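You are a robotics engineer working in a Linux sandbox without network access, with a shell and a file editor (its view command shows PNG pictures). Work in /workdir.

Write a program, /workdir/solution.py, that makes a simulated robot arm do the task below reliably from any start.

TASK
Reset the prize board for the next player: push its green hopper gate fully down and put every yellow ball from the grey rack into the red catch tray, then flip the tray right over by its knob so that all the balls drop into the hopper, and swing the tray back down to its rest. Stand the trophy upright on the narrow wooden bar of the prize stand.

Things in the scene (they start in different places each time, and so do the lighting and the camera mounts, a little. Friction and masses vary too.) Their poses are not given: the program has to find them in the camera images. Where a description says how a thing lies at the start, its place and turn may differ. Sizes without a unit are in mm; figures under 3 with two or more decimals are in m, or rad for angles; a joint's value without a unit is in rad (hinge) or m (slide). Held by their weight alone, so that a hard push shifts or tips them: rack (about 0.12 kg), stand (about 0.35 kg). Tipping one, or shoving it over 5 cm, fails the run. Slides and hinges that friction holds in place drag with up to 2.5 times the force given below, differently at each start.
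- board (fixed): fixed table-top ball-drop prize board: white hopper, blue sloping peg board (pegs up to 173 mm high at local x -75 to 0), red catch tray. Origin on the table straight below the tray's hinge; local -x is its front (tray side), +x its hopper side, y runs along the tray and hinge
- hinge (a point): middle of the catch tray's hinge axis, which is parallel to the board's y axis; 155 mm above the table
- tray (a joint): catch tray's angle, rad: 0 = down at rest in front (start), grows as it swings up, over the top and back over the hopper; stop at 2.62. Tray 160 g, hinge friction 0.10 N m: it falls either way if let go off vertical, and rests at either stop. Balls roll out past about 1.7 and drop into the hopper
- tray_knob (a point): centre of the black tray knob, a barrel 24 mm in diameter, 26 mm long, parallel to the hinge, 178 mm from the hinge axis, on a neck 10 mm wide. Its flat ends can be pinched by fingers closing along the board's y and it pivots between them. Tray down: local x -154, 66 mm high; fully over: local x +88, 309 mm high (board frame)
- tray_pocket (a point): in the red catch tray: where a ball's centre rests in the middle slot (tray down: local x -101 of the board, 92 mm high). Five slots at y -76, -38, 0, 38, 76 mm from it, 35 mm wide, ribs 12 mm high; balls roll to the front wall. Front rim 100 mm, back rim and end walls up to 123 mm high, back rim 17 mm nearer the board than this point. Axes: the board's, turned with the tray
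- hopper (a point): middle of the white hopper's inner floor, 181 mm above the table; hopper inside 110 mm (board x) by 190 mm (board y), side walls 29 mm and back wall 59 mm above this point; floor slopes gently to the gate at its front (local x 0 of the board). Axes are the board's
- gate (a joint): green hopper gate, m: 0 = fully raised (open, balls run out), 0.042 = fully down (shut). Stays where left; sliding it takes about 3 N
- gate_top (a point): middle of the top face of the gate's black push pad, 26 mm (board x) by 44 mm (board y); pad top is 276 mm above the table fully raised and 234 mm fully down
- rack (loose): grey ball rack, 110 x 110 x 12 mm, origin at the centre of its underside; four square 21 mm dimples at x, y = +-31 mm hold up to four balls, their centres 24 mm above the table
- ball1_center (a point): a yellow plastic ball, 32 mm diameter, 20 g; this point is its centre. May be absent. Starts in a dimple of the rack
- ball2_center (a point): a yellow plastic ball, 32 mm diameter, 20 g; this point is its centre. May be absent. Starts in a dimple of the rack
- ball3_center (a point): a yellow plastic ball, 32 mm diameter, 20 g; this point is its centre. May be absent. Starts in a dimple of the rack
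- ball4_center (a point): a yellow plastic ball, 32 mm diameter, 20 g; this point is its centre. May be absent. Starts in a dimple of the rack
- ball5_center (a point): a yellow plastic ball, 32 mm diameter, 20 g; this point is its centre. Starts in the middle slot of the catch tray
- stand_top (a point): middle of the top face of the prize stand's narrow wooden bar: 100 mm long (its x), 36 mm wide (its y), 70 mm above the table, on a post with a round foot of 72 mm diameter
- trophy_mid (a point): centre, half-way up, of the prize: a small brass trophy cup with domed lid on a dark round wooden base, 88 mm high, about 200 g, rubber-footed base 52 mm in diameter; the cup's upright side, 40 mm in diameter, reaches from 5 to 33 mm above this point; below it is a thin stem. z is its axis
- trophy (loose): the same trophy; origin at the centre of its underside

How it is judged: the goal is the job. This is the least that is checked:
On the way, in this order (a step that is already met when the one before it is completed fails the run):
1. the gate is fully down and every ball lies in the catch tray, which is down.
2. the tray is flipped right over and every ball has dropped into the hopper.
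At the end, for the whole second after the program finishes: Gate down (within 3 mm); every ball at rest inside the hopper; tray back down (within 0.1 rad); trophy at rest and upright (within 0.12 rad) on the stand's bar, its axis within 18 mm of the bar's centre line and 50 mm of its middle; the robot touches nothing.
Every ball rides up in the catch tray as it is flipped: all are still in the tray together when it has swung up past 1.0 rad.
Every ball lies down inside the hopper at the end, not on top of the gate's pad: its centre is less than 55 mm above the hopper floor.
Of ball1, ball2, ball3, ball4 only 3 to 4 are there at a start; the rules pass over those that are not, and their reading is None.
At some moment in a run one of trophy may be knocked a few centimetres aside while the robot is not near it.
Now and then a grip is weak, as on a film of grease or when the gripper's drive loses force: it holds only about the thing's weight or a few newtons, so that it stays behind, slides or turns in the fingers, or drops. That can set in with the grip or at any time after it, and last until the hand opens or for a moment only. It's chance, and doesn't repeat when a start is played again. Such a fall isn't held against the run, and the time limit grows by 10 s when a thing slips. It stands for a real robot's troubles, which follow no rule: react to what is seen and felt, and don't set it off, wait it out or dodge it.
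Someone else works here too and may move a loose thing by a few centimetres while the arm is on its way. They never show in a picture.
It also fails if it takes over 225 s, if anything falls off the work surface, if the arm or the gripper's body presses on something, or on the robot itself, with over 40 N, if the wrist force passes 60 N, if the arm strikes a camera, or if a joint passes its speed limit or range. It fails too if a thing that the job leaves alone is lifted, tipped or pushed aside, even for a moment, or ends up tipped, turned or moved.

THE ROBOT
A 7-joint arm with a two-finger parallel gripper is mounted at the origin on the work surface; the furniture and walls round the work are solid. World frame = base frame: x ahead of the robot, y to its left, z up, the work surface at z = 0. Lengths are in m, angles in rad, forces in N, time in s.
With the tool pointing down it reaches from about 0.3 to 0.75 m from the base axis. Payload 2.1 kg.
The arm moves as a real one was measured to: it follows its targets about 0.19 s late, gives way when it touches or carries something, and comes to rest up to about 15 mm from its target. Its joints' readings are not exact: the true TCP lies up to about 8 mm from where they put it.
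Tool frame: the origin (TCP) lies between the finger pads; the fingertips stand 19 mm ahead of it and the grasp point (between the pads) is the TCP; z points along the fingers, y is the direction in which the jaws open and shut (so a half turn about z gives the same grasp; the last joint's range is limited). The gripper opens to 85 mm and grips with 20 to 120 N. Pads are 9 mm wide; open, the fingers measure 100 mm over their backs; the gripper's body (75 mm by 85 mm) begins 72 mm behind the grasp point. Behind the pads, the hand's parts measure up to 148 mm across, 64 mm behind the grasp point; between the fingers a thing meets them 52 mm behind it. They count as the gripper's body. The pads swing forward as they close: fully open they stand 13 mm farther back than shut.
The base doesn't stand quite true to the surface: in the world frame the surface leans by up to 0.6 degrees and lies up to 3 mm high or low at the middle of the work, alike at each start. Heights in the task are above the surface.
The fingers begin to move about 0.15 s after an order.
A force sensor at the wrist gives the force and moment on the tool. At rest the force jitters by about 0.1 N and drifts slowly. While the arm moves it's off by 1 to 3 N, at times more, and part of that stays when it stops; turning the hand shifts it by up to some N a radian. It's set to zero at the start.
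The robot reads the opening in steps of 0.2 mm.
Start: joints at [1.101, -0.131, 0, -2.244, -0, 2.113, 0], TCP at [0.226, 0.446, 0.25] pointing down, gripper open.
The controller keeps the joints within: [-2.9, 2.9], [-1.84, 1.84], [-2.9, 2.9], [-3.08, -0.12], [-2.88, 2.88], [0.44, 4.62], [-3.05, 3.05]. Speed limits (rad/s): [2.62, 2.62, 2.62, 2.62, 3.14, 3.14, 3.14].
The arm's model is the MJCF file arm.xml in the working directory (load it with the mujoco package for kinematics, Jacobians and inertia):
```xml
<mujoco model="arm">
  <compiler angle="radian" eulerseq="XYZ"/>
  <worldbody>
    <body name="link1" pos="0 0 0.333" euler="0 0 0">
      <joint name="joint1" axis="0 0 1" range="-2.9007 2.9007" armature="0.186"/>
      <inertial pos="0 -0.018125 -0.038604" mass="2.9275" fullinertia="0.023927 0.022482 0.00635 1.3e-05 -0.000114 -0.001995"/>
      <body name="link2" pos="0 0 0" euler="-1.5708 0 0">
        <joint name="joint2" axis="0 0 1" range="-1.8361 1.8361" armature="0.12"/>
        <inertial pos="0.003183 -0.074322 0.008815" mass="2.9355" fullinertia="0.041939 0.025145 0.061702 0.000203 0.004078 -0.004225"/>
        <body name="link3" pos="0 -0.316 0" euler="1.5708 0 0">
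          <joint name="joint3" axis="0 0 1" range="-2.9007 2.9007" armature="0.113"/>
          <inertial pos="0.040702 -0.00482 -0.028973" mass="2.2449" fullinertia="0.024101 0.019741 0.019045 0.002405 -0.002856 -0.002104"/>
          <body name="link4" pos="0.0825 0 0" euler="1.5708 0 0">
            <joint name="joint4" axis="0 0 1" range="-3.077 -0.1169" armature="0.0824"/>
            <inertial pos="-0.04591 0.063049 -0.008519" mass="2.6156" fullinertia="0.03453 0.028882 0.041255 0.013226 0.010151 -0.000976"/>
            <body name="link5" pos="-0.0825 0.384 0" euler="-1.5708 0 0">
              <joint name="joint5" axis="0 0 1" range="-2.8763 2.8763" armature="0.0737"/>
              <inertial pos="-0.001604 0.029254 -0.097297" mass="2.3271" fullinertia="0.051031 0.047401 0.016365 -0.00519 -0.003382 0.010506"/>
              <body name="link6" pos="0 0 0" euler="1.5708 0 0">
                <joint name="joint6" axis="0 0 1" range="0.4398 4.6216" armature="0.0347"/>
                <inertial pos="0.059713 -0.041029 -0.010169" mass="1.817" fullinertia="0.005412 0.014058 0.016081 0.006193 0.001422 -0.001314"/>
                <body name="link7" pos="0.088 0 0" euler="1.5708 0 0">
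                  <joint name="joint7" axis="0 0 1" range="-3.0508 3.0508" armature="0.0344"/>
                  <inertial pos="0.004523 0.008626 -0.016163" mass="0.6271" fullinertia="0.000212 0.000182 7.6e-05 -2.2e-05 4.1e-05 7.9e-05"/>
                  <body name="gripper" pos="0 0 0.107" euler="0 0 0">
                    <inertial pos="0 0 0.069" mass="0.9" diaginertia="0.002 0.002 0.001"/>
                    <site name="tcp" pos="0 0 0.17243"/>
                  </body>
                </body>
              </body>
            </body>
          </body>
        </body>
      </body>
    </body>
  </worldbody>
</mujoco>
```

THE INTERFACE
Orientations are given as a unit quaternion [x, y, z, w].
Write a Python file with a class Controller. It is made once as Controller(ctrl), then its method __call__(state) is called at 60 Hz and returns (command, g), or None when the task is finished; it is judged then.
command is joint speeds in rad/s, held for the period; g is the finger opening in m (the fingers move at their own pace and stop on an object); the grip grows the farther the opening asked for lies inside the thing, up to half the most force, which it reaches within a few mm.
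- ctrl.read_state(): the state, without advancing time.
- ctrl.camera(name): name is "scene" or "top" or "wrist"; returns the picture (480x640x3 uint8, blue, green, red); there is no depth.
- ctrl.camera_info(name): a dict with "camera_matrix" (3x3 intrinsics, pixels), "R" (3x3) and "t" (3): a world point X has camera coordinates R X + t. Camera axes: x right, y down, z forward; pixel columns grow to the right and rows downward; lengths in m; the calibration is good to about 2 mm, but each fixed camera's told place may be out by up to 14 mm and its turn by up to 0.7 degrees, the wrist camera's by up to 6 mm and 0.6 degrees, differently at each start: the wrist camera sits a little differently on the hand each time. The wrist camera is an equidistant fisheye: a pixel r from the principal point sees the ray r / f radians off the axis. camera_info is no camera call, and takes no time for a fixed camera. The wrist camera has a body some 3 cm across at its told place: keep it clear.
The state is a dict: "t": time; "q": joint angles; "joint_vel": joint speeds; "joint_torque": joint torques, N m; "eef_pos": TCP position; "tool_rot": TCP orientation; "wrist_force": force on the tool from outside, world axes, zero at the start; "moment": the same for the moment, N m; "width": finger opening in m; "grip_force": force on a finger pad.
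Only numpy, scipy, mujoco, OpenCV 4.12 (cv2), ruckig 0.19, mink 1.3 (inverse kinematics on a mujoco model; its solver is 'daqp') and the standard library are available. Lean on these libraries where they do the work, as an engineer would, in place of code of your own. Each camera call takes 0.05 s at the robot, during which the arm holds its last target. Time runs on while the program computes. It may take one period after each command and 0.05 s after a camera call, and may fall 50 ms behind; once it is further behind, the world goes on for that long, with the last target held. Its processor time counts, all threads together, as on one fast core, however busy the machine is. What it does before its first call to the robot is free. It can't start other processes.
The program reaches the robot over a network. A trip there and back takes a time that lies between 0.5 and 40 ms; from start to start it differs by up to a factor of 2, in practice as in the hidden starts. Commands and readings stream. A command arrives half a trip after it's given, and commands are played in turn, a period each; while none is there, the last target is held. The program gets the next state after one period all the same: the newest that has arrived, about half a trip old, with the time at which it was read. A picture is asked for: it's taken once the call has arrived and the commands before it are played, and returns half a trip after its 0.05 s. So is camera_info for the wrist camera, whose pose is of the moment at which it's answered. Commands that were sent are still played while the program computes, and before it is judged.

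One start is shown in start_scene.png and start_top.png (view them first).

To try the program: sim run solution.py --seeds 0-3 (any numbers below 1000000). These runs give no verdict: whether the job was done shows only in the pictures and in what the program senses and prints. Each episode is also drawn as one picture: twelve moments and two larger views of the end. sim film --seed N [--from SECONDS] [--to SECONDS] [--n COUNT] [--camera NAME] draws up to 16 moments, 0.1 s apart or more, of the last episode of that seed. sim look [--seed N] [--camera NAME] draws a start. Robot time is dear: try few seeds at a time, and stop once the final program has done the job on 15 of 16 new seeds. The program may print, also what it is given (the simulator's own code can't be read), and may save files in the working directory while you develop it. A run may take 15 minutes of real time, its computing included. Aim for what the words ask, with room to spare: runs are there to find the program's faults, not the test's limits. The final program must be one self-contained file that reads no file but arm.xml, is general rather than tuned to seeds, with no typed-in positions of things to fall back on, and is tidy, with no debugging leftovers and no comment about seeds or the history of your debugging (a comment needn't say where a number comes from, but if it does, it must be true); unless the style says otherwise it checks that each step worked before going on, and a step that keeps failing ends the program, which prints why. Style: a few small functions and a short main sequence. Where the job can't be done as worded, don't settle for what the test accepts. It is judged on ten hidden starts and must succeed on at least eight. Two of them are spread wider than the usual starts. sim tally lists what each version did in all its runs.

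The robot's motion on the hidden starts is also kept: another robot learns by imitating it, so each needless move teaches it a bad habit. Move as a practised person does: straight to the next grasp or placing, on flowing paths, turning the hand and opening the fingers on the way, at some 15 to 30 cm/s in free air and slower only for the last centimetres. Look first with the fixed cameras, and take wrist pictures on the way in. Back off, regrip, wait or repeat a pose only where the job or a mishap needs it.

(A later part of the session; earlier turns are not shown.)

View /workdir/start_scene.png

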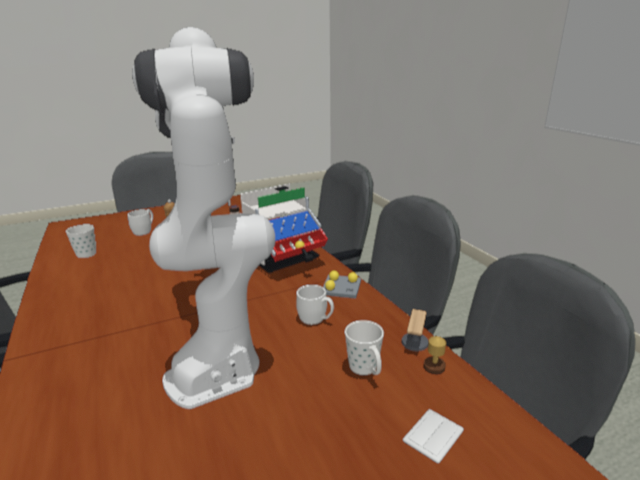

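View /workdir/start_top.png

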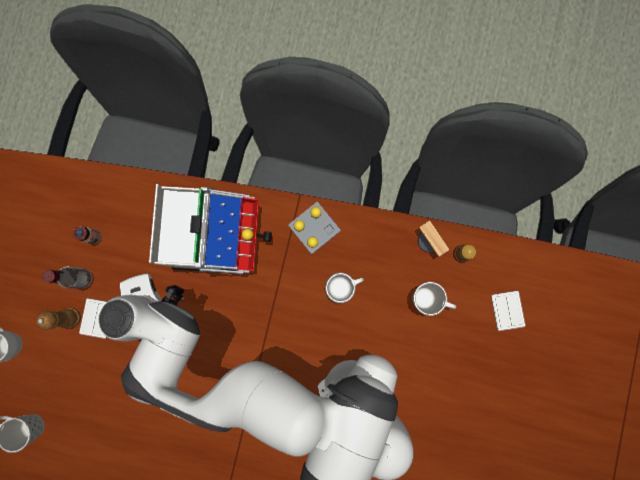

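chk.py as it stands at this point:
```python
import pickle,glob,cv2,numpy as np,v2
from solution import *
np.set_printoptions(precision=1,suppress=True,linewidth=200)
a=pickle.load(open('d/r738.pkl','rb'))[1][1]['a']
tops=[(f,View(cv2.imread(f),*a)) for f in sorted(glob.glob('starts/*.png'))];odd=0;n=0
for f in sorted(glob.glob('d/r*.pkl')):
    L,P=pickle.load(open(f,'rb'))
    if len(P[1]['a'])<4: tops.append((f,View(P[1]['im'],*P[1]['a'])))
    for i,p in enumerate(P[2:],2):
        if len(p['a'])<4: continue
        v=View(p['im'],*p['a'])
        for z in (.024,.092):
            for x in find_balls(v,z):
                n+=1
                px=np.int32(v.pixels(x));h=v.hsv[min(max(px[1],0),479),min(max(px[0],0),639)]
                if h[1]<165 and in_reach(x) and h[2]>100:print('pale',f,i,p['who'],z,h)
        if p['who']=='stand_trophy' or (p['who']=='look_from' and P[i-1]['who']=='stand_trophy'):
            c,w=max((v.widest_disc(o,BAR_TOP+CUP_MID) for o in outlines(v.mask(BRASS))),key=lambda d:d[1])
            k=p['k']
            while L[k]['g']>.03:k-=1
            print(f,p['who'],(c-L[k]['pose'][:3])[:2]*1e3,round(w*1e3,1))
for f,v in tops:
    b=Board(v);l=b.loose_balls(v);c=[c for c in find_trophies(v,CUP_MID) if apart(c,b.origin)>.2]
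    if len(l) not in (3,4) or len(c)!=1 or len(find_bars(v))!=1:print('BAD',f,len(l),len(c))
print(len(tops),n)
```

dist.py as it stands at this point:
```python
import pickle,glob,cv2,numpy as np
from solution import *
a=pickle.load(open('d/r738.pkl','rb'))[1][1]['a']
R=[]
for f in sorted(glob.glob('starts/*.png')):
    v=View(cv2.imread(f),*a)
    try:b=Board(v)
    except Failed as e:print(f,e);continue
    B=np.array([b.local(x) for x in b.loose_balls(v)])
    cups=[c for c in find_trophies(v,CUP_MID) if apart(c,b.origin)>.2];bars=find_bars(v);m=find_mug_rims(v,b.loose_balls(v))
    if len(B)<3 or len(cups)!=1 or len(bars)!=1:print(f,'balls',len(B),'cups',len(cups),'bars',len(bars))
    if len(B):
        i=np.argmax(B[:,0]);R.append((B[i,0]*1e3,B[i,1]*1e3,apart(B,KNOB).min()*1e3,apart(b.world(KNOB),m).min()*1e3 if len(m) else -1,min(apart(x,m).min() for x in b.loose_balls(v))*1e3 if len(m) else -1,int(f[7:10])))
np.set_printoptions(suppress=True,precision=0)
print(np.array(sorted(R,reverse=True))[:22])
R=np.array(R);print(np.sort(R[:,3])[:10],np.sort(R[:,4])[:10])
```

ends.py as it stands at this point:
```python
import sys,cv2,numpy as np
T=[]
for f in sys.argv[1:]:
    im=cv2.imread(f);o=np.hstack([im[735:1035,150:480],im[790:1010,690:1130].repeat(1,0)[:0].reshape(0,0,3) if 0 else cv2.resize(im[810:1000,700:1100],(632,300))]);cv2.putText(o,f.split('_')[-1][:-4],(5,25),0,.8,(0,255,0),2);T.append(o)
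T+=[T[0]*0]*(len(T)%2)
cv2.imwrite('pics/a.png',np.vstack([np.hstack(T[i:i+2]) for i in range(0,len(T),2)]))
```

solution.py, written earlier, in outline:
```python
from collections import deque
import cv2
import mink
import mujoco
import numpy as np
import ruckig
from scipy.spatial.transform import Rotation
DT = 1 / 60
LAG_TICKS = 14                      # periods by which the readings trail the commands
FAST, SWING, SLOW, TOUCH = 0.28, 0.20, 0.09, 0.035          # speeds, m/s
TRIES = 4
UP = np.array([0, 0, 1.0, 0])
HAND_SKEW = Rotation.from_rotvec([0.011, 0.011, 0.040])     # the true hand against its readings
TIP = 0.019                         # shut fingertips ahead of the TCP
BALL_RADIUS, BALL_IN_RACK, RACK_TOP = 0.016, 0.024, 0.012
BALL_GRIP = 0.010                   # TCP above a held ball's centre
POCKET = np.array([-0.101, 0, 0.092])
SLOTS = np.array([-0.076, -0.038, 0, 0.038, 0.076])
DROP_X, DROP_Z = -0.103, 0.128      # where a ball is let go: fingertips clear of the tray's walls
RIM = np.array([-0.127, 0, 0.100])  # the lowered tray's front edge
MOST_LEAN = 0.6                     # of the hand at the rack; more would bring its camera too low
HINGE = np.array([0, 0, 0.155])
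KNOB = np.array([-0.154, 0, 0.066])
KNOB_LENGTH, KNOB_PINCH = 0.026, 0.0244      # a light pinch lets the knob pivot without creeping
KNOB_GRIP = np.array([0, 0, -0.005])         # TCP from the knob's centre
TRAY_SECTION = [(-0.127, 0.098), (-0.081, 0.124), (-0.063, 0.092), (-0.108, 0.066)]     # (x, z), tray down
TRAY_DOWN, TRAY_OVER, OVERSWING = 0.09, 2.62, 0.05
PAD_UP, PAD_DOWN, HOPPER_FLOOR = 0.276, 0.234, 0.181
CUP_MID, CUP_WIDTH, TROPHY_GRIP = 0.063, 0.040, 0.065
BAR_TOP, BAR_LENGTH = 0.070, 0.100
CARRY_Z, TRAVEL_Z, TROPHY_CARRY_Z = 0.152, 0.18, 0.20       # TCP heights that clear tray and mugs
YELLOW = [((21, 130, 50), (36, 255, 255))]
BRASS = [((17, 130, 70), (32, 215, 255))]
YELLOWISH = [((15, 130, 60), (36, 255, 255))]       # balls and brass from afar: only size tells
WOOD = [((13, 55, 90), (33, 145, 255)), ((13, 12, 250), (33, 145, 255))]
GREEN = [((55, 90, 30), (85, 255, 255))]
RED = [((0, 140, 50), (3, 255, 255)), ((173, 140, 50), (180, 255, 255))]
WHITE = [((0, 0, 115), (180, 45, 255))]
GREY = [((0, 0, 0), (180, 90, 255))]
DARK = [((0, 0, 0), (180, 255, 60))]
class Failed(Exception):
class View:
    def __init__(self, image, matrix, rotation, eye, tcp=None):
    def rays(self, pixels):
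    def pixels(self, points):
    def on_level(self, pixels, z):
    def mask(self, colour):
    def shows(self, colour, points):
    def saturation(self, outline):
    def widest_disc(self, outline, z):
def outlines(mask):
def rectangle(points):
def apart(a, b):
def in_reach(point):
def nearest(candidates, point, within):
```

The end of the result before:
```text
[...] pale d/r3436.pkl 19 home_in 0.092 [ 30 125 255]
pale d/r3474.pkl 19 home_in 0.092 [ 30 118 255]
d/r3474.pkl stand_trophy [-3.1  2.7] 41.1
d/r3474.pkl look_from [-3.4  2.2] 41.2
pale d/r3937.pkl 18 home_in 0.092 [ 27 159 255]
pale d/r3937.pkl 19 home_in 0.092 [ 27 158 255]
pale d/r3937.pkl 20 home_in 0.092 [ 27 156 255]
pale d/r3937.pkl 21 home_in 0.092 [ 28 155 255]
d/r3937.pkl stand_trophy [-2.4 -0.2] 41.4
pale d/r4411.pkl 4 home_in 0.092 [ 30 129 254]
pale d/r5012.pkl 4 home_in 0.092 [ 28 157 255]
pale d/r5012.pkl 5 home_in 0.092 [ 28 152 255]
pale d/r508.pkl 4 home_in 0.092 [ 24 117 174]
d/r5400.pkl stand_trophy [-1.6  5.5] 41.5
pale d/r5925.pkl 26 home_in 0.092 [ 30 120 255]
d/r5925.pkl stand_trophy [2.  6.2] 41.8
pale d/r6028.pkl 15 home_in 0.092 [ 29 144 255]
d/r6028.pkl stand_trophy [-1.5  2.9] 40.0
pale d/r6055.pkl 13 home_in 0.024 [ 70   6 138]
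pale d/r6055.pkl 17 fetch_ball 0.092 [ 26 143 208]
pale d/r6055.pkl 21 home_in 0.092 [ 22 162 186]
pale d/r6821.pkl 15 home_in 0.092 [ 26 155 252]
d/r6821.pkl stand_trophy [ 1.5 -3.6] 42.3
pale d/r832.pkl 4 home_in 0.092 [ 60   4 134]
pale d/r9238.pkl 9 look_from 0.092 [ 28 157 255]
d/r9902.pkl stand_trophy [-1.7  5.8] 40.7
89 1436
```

```bash
cd /workdir && for s in $(seq 400 459); do f=$(sim look --seed $s --camera top | sed 's/picture: //'); mv $f starts/$s.png; done; python chk.py | grep -v -e pale -e stand_tr -e look_from; python dist.py; python top2.py | head -3
```

```text
149 1436
[[-162.   44.   45.  126.  106.  220.]
 [-171.  -45.   48.  122.  134.  203.]
 [-183.   61.   50.  164.   97.  424.]
 [-193.  -79.   65.  149.  112.  426.]
 [-197.  -21.   48.  250.  179.  421.]
 [-198.    0.   44.  127.  135.  207.]
 [-199.  -54.   54.  119.   81.  251.]
 [-202.  -21.   53.  208.  101.  438.]
 [-210.  -18.   59.  163.  135.  416.]
 [-215.    7.   61.  215.  123.  448.]
 [-217.  -49.   77.  172.   88.  414.]
 [-218.   47.   77.  239.  148.  216.]
 [-219.  -32.   72.  141.   95.  415.]
 [-220.   15.   67.  154.   84.  429.]
 [-222.  -12.   69.   87.   86.  239.]
 [-223.  -21.   72.  161.   97.  202.]
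 [-223.  -18.   72.  171.   89.  445.]
 [-224.   26.   75.  154.  110.  451.]
 [-228.  -39.   84.  229.  123.  412.]
 [-229.  -11.   76.  158.  113.  430.]
 [-229.  -73.   89.  164.  110.  241.]
 [-232.  -74.   93.   80.   93.  225.]]
[ 80.  87.  92. 112. 114. 118. 119. 121. 121. 122.] [59. 60. 62. 64. 66. 66. 70. 72. 72. 75.]
15 pocket 149 [[0.97, 0.99, 1.07, 1.12, 1.15], [0.72, 0.78, 0.83, 0.88, 0.88], [21.0, 22.0, 24.0, 26.0, 27.0], [165.0, 174.22, 193.0, 198.0, 200.0]]
15 rack 527 [[0.9, 0.95, 0.99, 1.04, 1.11], [0.74, 0.79, 0.84, 0.86, 0.89], [22.0, 22.0, 24.0, 27.0, 28.0], [174.0, 179.0, 187.0, 193.0, 197.0]]
15 trophy 149 [[1.44, 1.46, 1.57, 1.68, 1.71], [0.77, 0.78, 0.84, 0.89, 0.9], [17.0, 18.0, 19.0, 21.0, 21.0], [151.0, 152.0, 157.0, 164.0, 168.0]]
```

```bash
cd /workdir && sim run solution.py --seeds 300,302 | grep -v "balls in the tray"
```

```text
seed 300: ran (40.71 s)
  peaks (forces smoothed over 0.04 s; joint_speed as a share of its limit): {'wrist_N': 15.54, 'joint_speed': 0.38}; upsets: ['trophy was moved 15 mm at 5.8 s']
  printed:
    3.4 s: gate shut
    27.4 s: tray flipped over
    31.8 s: tray down, 4 of 4 balls in the hopper
    39.3 s: trophy on the bar, done
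seed 302: ran (48.16 s)
  peaks (forces smoothed over 0.04 s; joint_speed as a share of its limit): {'wrist_N': 18.27, 'joint_speed': 0.38}; upsets: ['trophy was moved 35 mm at 40.5 s']
  printed:
    3.6 s: gate shut
    34.0 s: tray flipped over
    38.4 s: tray down, 5 of 5 balls in the hopper
    46.8 s: trophy on the bar, done
seed 300 drawn, picture: /workdir/pics/film_106_300.png
seed 302 drawn, picture: /workdir/pics/film_106_302.png
2 run
```

```bash
cd /workdir && md5sum solution.py; sim run solution.py --seeds 500-503 | grep -v "balls in the tray"
```

```text
16e88358adf7a9ceae74f95d859b343f  solution.py
seed 500: ran (40.39 s)
  peaks (forces smoothed over 0.04 s; joint_speed as a share of its limit): {'wrist_N': 16.05, 'joint_speed': 0.48}; upsets: ['trophy was moved 22 mm at 32.3 s']
  printed:
    3.5 s: gate shut
    25.6 s: tray flipped over
    30.0 s: tray down, 4 of 4 balls in the hopper
    39.0 s: trophy on the bar, done
seed 501: ran (43.07 s)
  peaks (forces smoothed over 0.04 s; joint_speed as a share of its limit): {'wrist_N': 17.32, 'joint_speed': 0.58}; upsets: ['trophy knocked at 26.8 s']
  printed:
    3.5 s: gate shut
    29.8 s: tray flipped over
    34.1 s: tray down, 5 of 5 balls in the hopper
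    41.7 s: trophy on the bar, done
seed 502: ran (46.64 s)
  peaks (forces smoothed over 0.04 s; joint_speed as a share of its limit): {'wrist_N': 16.25, 'joint_speed': 0.36}; upsets: ['trophy was moved 20 mm at 11.8 s']
  printed:
    3.6 s: gate shut
    33.6 s: tray flipped over
    37.9 s: tray down, 5 of 5 balls in the hopper
    45.3 s: trophy on the bar, done
seed 503: ran (39.77 s)
  peaks (forces smoothed over 0.04 s; joint_speed as a share of its limit): {'wrist_N': 17.33, 'joint_speed': 0.37}; upsets: ['trophy knocked at 6.2 s']
  printed:
    3.8 s: gate shut
    25.7 s: tray flipped over
    30.1 s: tray down, 4 of 4 balls in the hopper
    38.4 s: trophy on the bar, done
seed 500 drawn, picture: /workdir/pics/film_110_500.png
seed 501 drawn, picture: /workdir/pics/film_110_501.png
seed 502 drawn, picture: /workdir/pics/film_110_502.png
seed 503 drawn, picture: /workdir/pics/film_110_503.png
4 run
```

```bash
cd /workdir && sim run solution.py --seeds 504-507 | grep -v "balls in the tray"; python ends.py pics/film_*_50[0-7].png
```

View /workdir/pics/a.png

```text
seed 504: ran (43.82 s)
  peaks (forces smoothed over 0.04 s; joint_speed as a share of its limit): {'wrist_N': 16.9, 'joint_speed': 0.36}; upsets: ['trophy knocked at 26.8 s']
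  printed:
    3.8 s: gate shut
    29.5 s: tray flipped over
    33.8 s: tray down, 5 of 5 balls in the hopper
    42.5 s: trophy on the bar, done
seed 505: ran (38.3 s)
  peaks (forces smoothed over 0.04 s; joint_speed as a share of its limit): {'wrist_N': 16.44, 'joint_speed': 0.44}; upsets: ['trophy knocked at 14.7 s']
  printed:
    3.6 s: gate shut
    24.4 s: tray flipped over
    28.8 s: tray down, 4 of 4 balls in the hopper
    37.0 s: trophy on the bar, done
seed 506: ran (40.31 s)
  peaks (forces smoothed over 0.04 s; joint_speed as a share of its limit): {'wrist_N': 16.36, 'joint_speed': 0.35}; upsets: ['trophy knocked at 10.4 s', 'trophy was moved 34 mm at 33.2 s']
  printed:
    3.6 s: gate shut
    27.0 s: tray flipped over
    31.4 s: tray down, 4 of 4 balls in the hopper
    39.0 s: trophy on the bar, done
seed 507: ran (37.54 s)
  peaks (forces smoothed over 0.04 s; joint_speed as a share of its limit): {'wrist_N': 15.94, 'joint_speed': 0.36}; upsets: ['trophy knocked at 28.6 s']
  printed:
    3.8 s: gate shut
    25.1 s: tray flipped over
    29.5 s: tray down, 4 of 4 balls in the hopper
    36.2 s: trophy on the bar, done
seed 504 drawn, picture: /workdir/pics/film_114_504.png
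seed 505 drawn, picture: /workdir/pics/film_114_505.png
seed 506 drawn, picture: /workdir/pics/film_114_506.png
seed 507 drawn, picture: /workdir/pics/film_114_507.png
4 run
```

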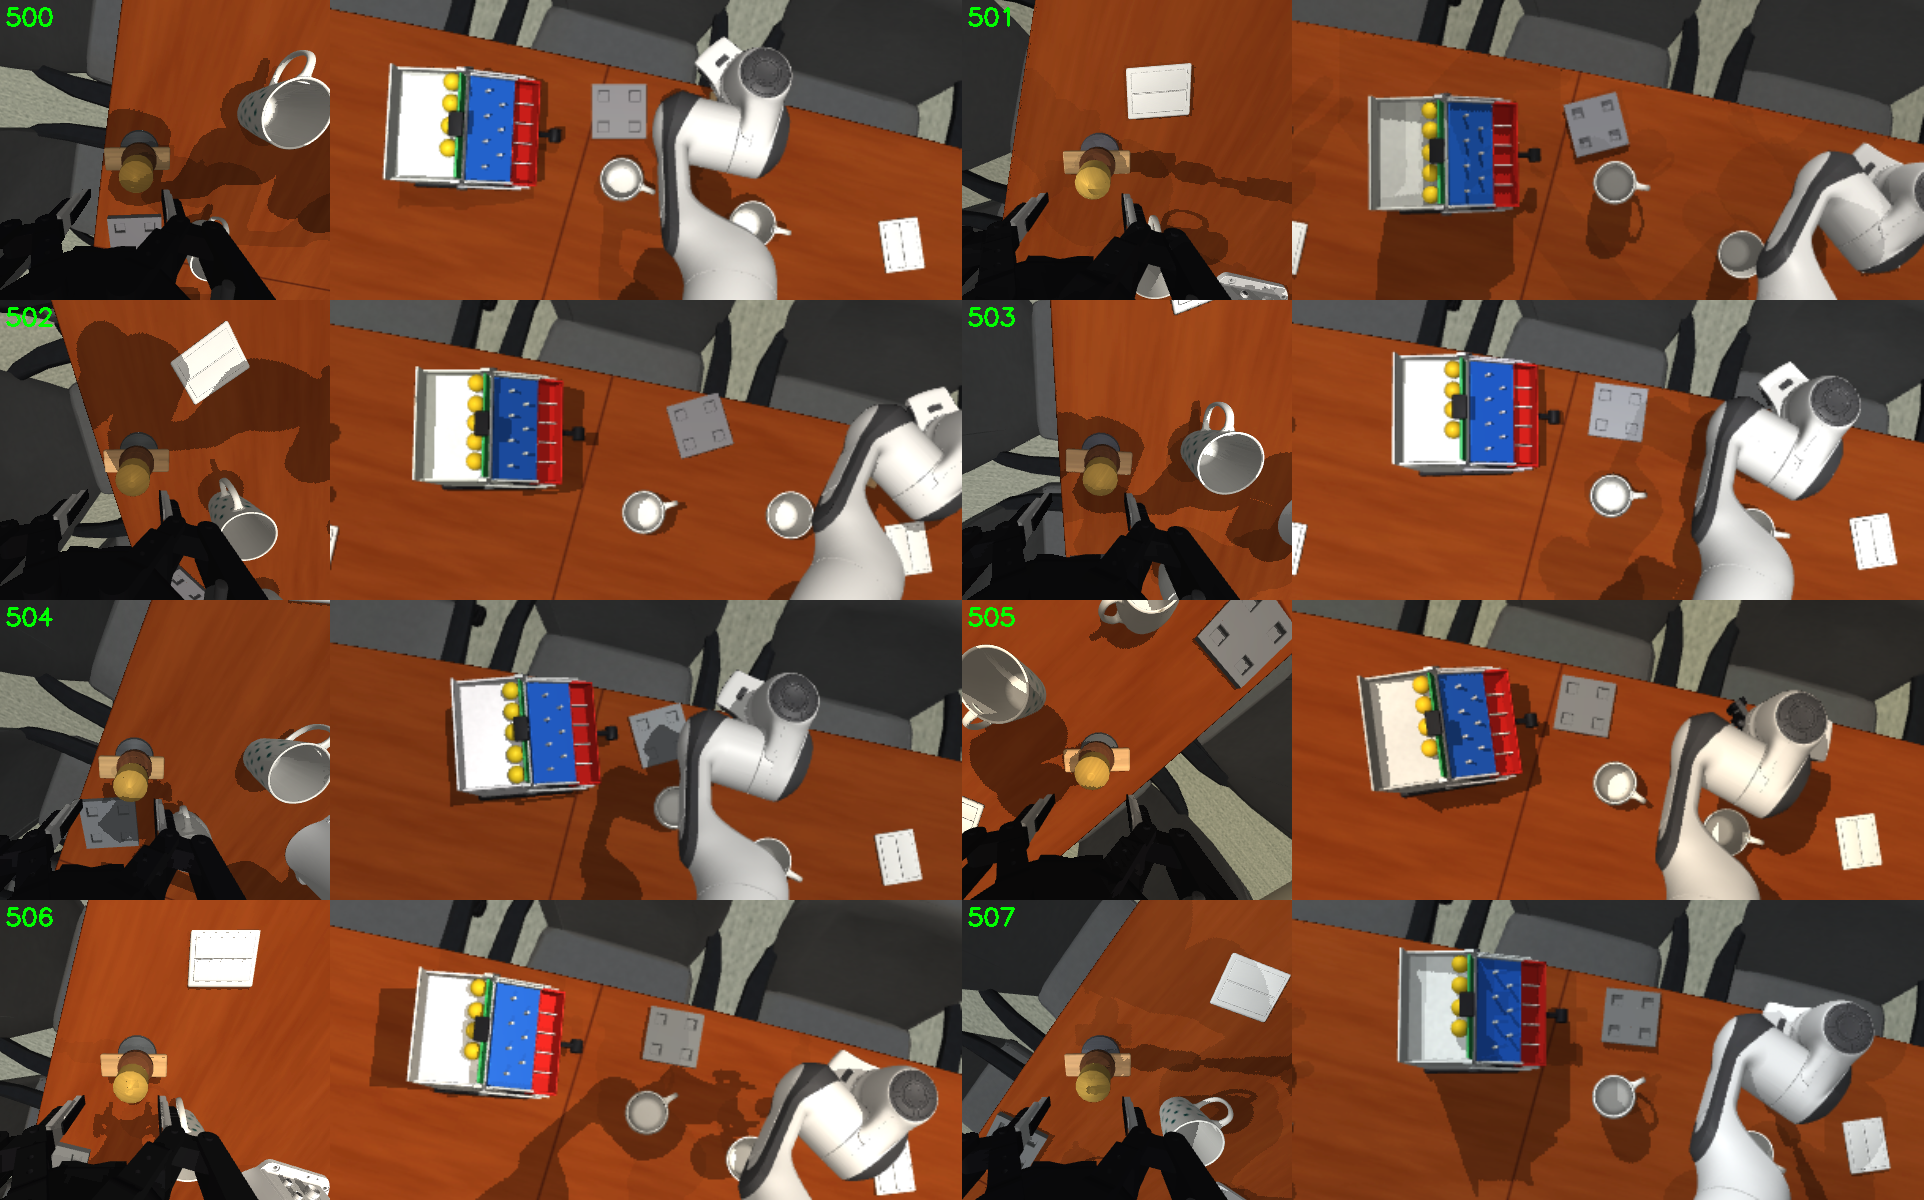

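```bash
cd /workdir && sim run solution.py --seeds 508-511 | grep -v "balls in the tray"
```

```text
seed 508: ran (45.87 s)
  peaks (forces smoothed over 0.04 s; joint_speed as a share of its limit): {'wrist_N': 16.72, 'joint_speed': 0.37}; upsets: ['trophy was moved 34 mm at 39.0 s']
  printed:
    3.6 s: gate shut
    32.4 s: tray flipped over
    36.7 s: tray down, 5 of 5 balls in the hopper
    44.5 s: trophy on the bar, done
seed 509: ran (42.51 s)
  peaks (forces smoothed over 0.04 s; joint_speed as a share of its limit): {'wrist_N': 15.07, 'joint_speed': 0.44}; upsets: ['trophy knocked at 15.4 s']
  printed:
    3.4 s: gate shut
    29.1 s: tray flipped over
    33.5 s: tray down, 4 of 4 balls in the hopper
    41.1 s: trophy on the bar, done
seed 510: ran (40.13 s)
  peaks (forces smoothed over 0.04 s; joint_speed as a share of its limit): {'wrist_N': 15.38, 'joint_speed': 0.43}; upsets: ['trophy knocked at 27.6 s']
  printed:
    3.5 s: gate shut
    26.8 s: tray flipped over
    31.1 s: tray down, 4 of 4 balls in the hopper
    38.8 s: trophy on the bar, done
seed 511: ran (38.29 s)
  peaks (forces smoothed over 0.04 s; joint_speed as a share of its limit): {'wrist_N': 15.08, 'joint_speed': 0.37}
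  printed:
    3.8 s: gate shut
    25.2 s: tray flipped over
    29.5 s: tray down, 4 of 4 balls in the hopper
    36.9 s: trophy on the bar, done
seed 508 drawn, picture: /workdir/pics/film_118_508.png
seed 509 drawn, picture: /workdir/pics/film_118_509.png
seed 510 drawn, picture: /workdir/pics/film_118_510.png
seed 511 drawn, picture: /workdir/pics/film_118_511.png
4 run
```

```bash
cd /workdir && sim run solution.py --seeds 512-515 | grep -v "balls in the tray"; python ends.py pics/film_*_50[89].png pics/film_*_51[0-5].png; md5sum solution.py; sim tally | tail -25; wc -l solution.py; grep -n -i -e seed -e debug -e pickle -e "open(" -e "print(" solution.py
```

View /workdir/pics/a.png

```text
seed 512: ran (47.34 s)
  peaks (forces smoothed over 0.04 s; joint_speed as a share of its limit): {'wrist_N': 14.44, 'joint_speed': 0.41}
  printed:
    3.7 s: gate shut
    32.9 s: tray flipped over
    37.2 s: tray down, 5 of 5 balls in the hopper
    46.0 s: trophy on the bar, done
seed 513: ran (39.38 s)
  peaks (forces smoothed over 0.04 s; joint_speed as a share of its limit): {'wrist_N': 17.68, 'joint_speed': 0.34}; upsets: ['trophy was moved 31 mm at 6.3 s']
  printed:
    3.6 s: gate shut
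    26.7 s: tray flipped over
    31.0 s: tray down, 4 of 4 balls in the hopper
    38.0 s: trophy on the bar, done
seed 514: ran (40.66 s)
  peaks (forces smoothed over 0.04 s; joint_speed as a share of its limit): {'wrist_N': 16.4, 'joint_speed': 0.37}
  printed:
    3.5 s: gate shut
    27.5 s: tray flipped over
    31.8 s: tray down, 4 of 4 balls in the hopper
    39.3 s: trophy on the bar, done
seed 515: ran (41.77 s)
  peaks (forces smoothed over 0.04 s; joint_speed as a share of its limit): {'wrist_N': 15.6, 'joint_speed': 0.36}; upsets: ['trophy knocked at 25.8 s']
  printed:
    3.9 s: gate shut
    28.8 s: tray flipped over
    33.1 s: tray down, 5 of 5 balls in the hopper
    40.4 s: trophy on the bar, done
seed 512 drawn, picture: /workdir/pics/film_122_512.png
seed 513 drawn, picture: /workdir/pics/film_122_513.png
seed 514 drawn, picture: /workdir/pics/film_122_514.png
seed 515 drawn, picture: /workdir/pics/film_122_515.png
4 run
16e88358adf7a9ceae74f95d859b343f  solution.py
versions 1-16: 52 runs
version 17, f2.py: 1 runs, on seeds 12; peak wrist force 16 N, highest fall 4 mm, largest shift of a thing to be left alone 0 mm
version 18, f2.py: 3 runs, on seeds 12,15-16; peak wrist force 17 N, highest fall 530 mm, largest shift of a thing to be left alone 0 mm
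version 19, f2.py: 2 runs, on seeds 4,16; peak wrist force 16 N, highest fall 6 mm, largest shift of a thing to be left alone 0 mm
version 20, solution.py: 4 runs, on seeds 100-103; peak wrist force 17 N, highest fall 51 mm, largest shift of a thing to be left alone 2 mm
version 21, solution.py: 8 runs, on seeds 104-111; peak wrist force 18 N, highest fall 51 mm, largest shift of a thing to be left alone 4 mm
version 22, dev.py: 3 runs, on seeds 106,108,111; peak wrist force 18 N, highest fall 45 mm, largest shift of a thing to be left alone 1 mm
version 23, dev.py: 4 runs, on seeds 104,106,111,134; peak wrist force 42 N, highest fall 49 mm, largest shift of a thing to be left alone 4 mm
version 24, solution.py: 16 runs, on seeds 120-135; peak wrist force 42 N, highest fall 142 mm, largest shift of a thing to be left alone 2 mm
version 25, dev.py: 4 runs, on seeds 134,203,206,220; peak wrist force 17 N, highest fall 481 mm, largest shift of a thing to be left alone 2 mm
version 26, solution.py: 6 runs, on seeds 207,220,300-303; peak wrist force 18 N, highest fall 50 mm, largest shift of a thing to be left alone 1 mm
version 27, dev.py: 1 runs, on seeds 302; peak wrist force 18 N, highest fall 52 mm, largest shift of a thing to be left alone 1 mm
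version 28, solution.py as it stands: 18 runs, on seeds 300,302,500-515; peak wrist force 18 N, highest fall 66 mm, largest shift of a thing to be left alone 2 mm
1031 solution.py
629:        print(f"{self.arm.state['t']:.1f} s: {news}")
1021:        print(f"stopped at {arm.state['t']:.1f} s: {reason}")
```

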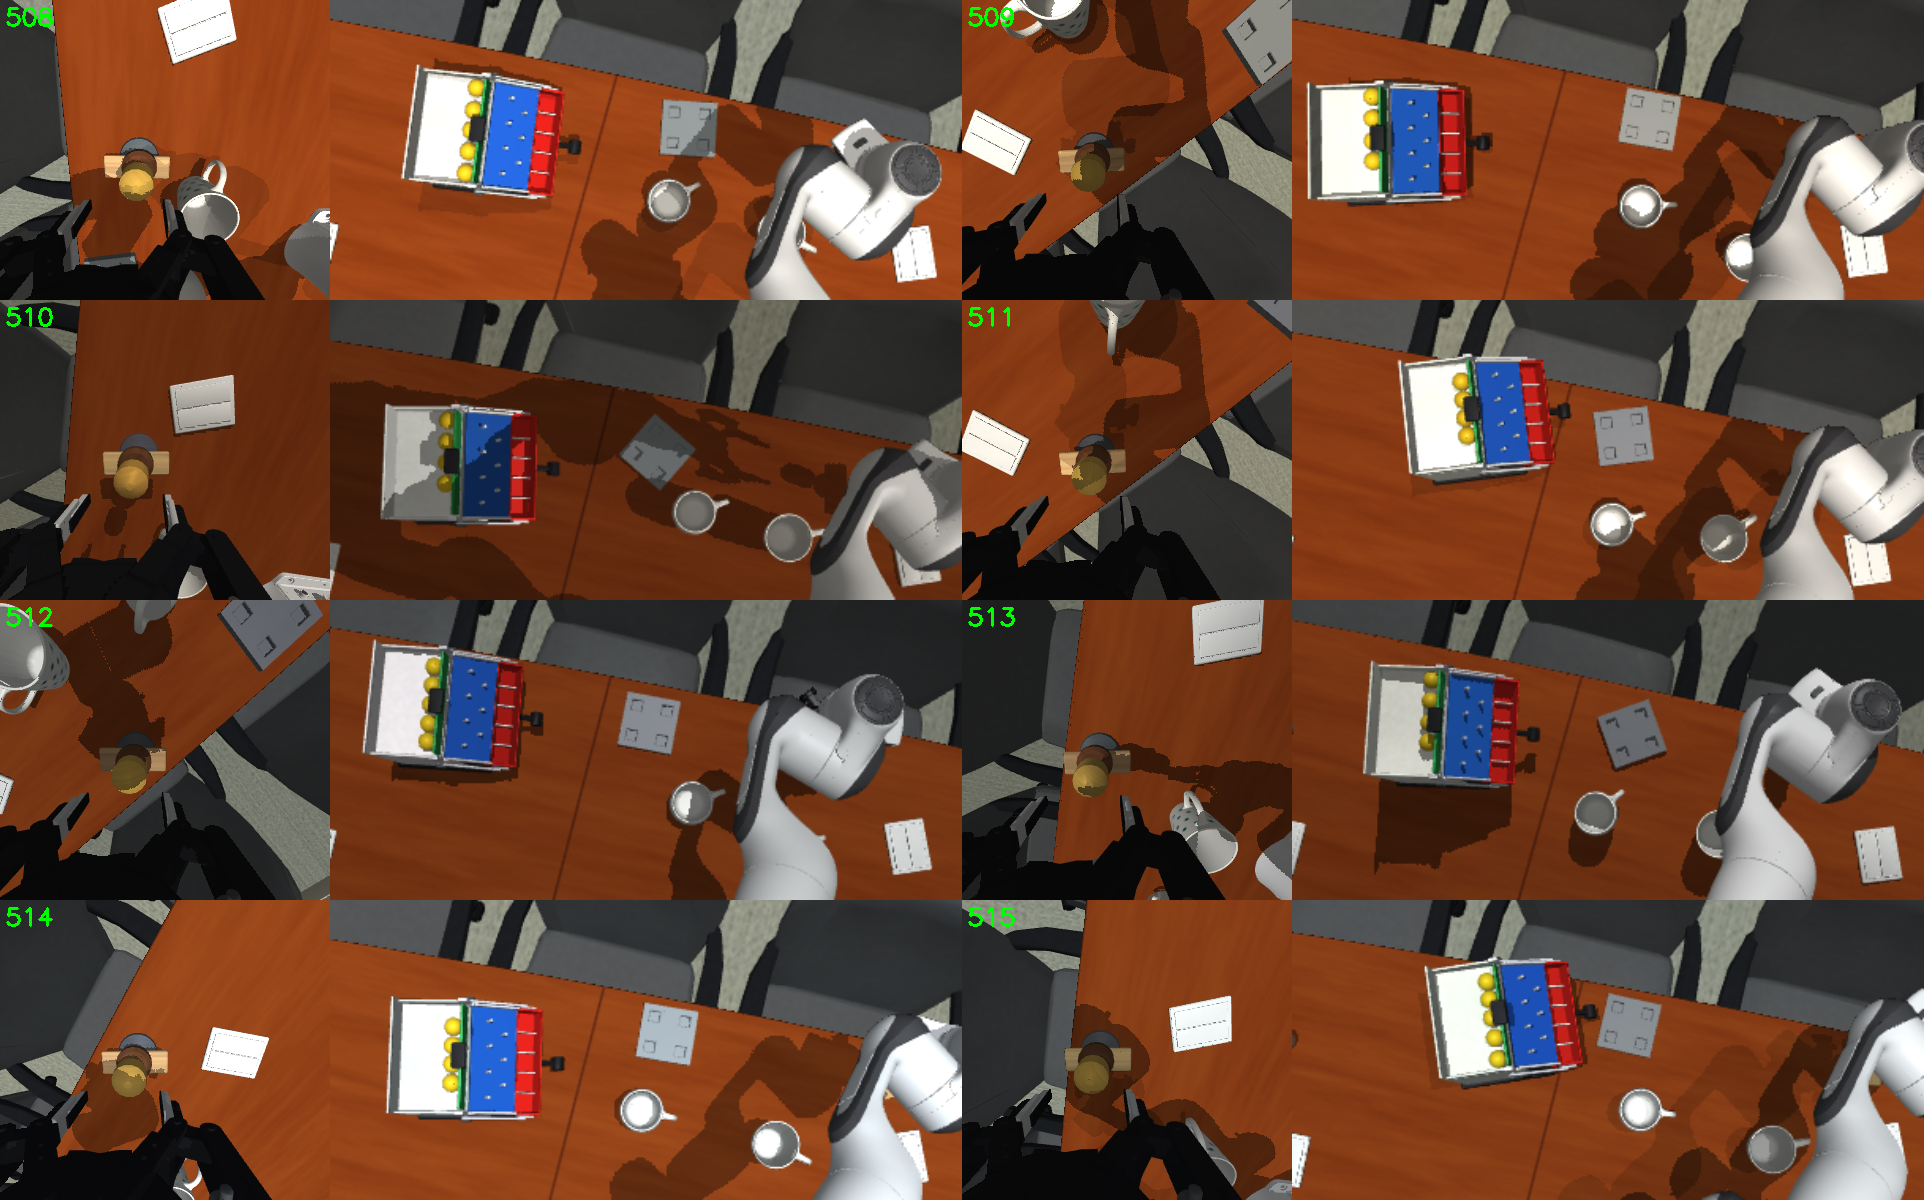

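```bash
cd /workdir && cat > shift.py <<'E'
import pickle,cv2,numpy as np
from solution import *
T=[]
for i in (6821,2293,6028,3425,5400):
    L,P=pickle.load(open('d/r%d.pkl'%i,'rb'));p0=P[1];p1=[p for p in P if p['who']=='fill_hopper'][0]
    v=View(p0['im'],*p0['a']);b=Board(v);loose=b.loose_balls(v)
    B=np.array(loose);d=apart(B[:,None],B[None]);k=np.unravel_index(d.argmax(),d.shape)
    things=[('rack',v.pixels((B[k[0]]+B[k[1]])/2),26),('stand',v.pixels(find_bars(v)[0][:3]),20)]
    for o in outlines(v.mask(WHITE)):
        c,l,w,_=rectangle(v.on_level(o,.09))
        if .06<w<.13 and l<.15 and in_reach(c) and apart(c,B).min()>.06:things.append(('white',o.mean(0),24))
    out=[]
    for n,px,r in things:
        A,C=[cv2.getRectSubPix(p['im'],(2*r,2*r),tuple(map(float,px)))[...,0].astype(np.float32) for p in (p0,p1)]
        try:
            cc,M=cv2.findTransformECC(A,C,np.eye(2,3,dtype=np.float32),cv2.MOTION_EUCLIDEAN,(3,100,1e-5),None,1)
            s=M@[r,r,1]-r;out.append('%s %.1fmm %.1fdeg (cc %.2f)'%(n,np.linalg.norm(s)*2.9,np.degrees(M[1,0]),cc))
        except cv2.error:out.append(n+' hidden')
    print(i,out)
E
python shift.py
```

```text
6821 ['rack 0.9mm -0.7deg (cc 0.88)', 'stand 0.0mm 0.0deg (cc 1.00)', 'white 2.8mm 9.5deg (cc 0.98)', 'white 0.0mm 0.0deg (cc 1.00)', 'white 1.8mm 0.3deg (cc 0.76)', 'white 0.0mm 0.0deg (cc 1.00)', 'white 0.0mm -0.0deg (cc 1.00)']
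2293 ['rack 0.6mm 0.4deg (cc 0.86)', 'stand 0.0mm -0.0deg (cc 1.00)', 'white 0.0mm 0.0deg (cc 1.00)', 'white 0.0mm -0.0deg (cc 1.00)', 'white 1.5mm 0.4deg (cc 0.82)', 'white 3.2mm 0.9deg (cc 0.73)']
6028 ['rack 47.2mm 10.1deg (cc 0.61)', 'stand 0.1mm 0.0deg (cc 1.00)', 'white 0.0mm -0.0deg (cc 1.00)', 'white 1.4mm 1.6deg (cc 0.90)', 'white 0.0mm -0.0deg (cc 1.00)', 'white 18.6mm -14.8deg (cc 0.40)', 'white 0.0mm 0.0deg (cc 1.00)', 'white 0.7mm -0.3deg (cc 0.78)']
3425 ['rack 0.5mm 0.4deg (cc 0.86)', 'stand 1.5mm -0.3deg (cc 0.96)', 'white 0.0mm 0.0deg (cc 1.00)', 'white 1.3mm 0.5deg (cc 0.77)', 'white 0.7mm 0.7deg (cc 0.98)', 'white 2.1mm 2.6deg (cc 0.55)']
5400 ['rack 0.4mm 0.3deg (cc 0.84)', 'stand 0.1mm -0.0deg (cc 1.00)', 'white 2.5mm -0.2deg (cc 0.76)', 'white 0.0mm 0.0deg (cc 1.00)', 'white 0.0mm 0.0deg (cc 1.00)', 'white 16.6mm -11.5deg (cc 0.43)']
```

```bash
cd /workdir && f=$(sim film --seed 104 --from 0 --to 40 --n 16 --camera top | sed 's/picture: //'); cp $f pics/b.png; python - <<'E'
import pickle,cv2,numpy as np
from solution import *
L,P=pickle.load(open('d/r6821.pkl','rb'));p0=P[1];p1=[p for p in P if p['who']=='fill_hopper'][0]
cv2.imwrite('pics/a.png',cv2.resize(np.vstack([p['im'][170:340,200:560] for p in (p0,p1)]),None,fx=3.5,fy=3.5))
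E
```

View /workdir/pics/a.png

View /workdir/pics/b.png

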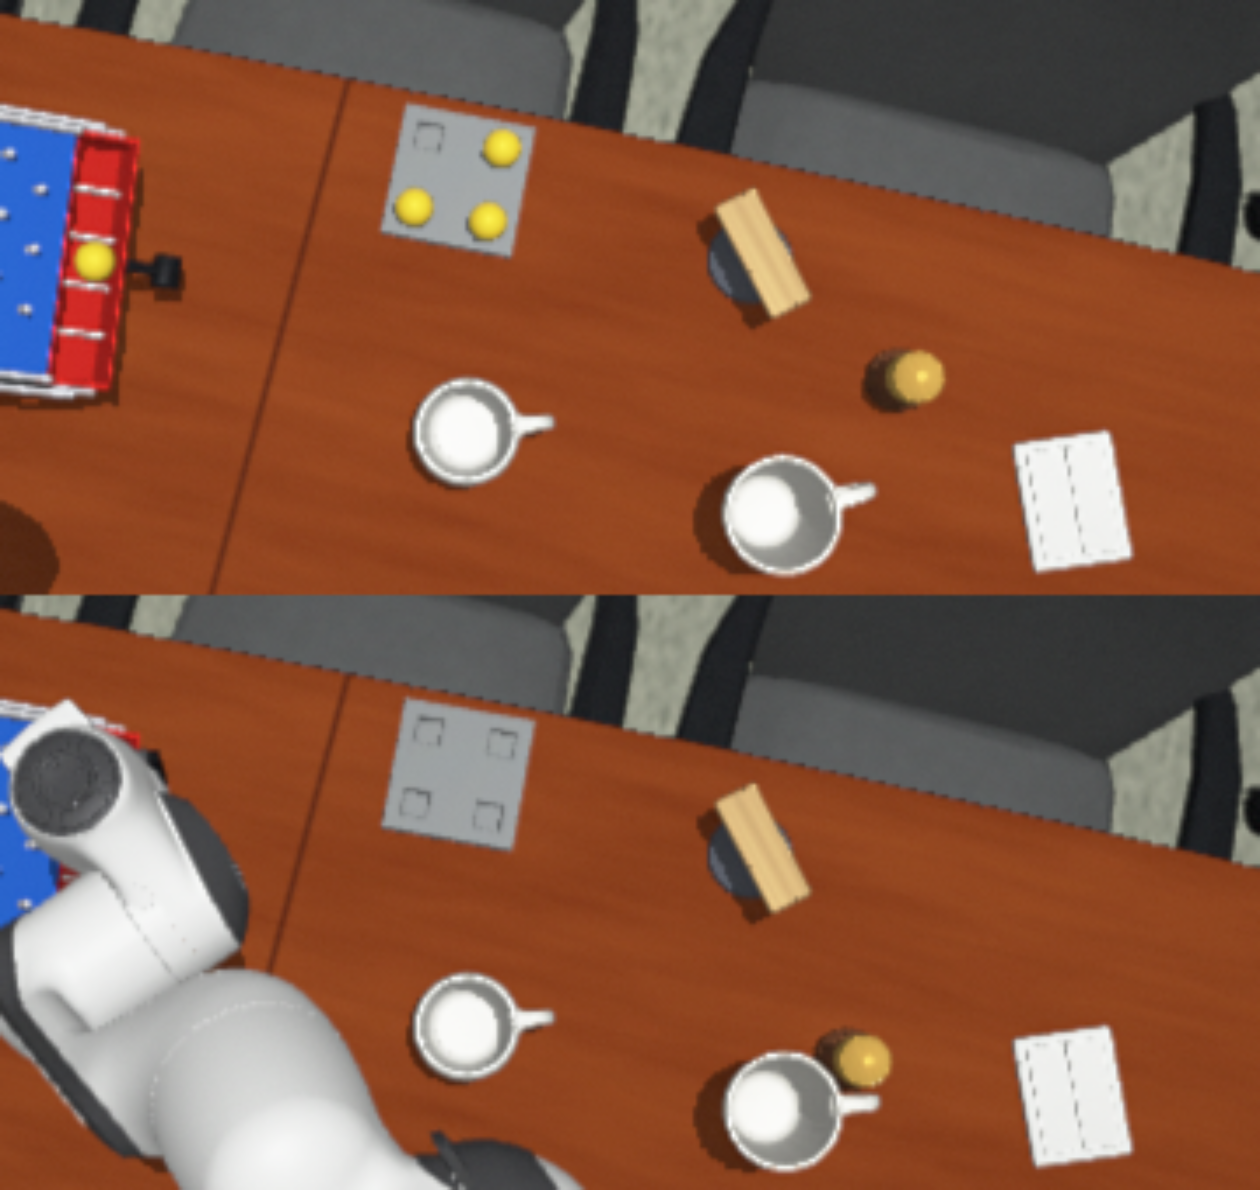

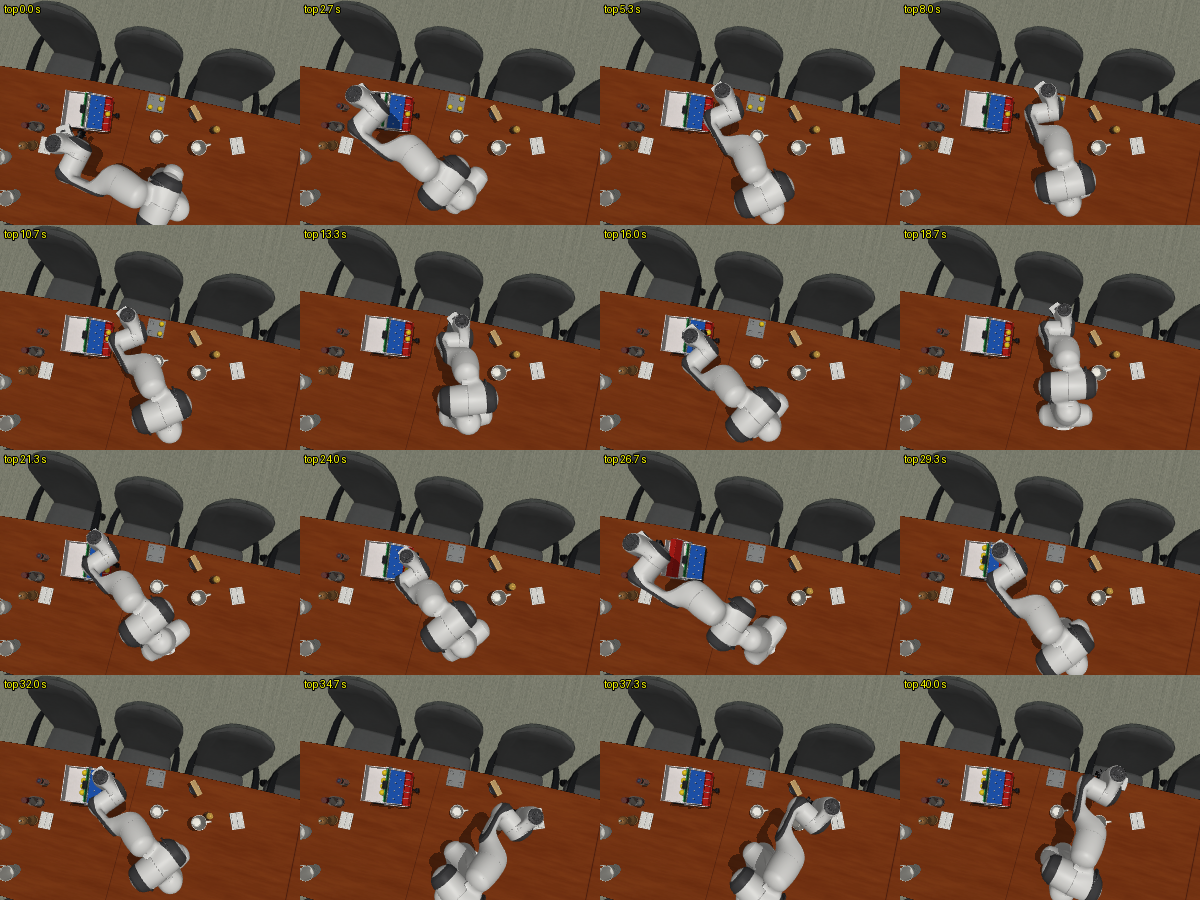

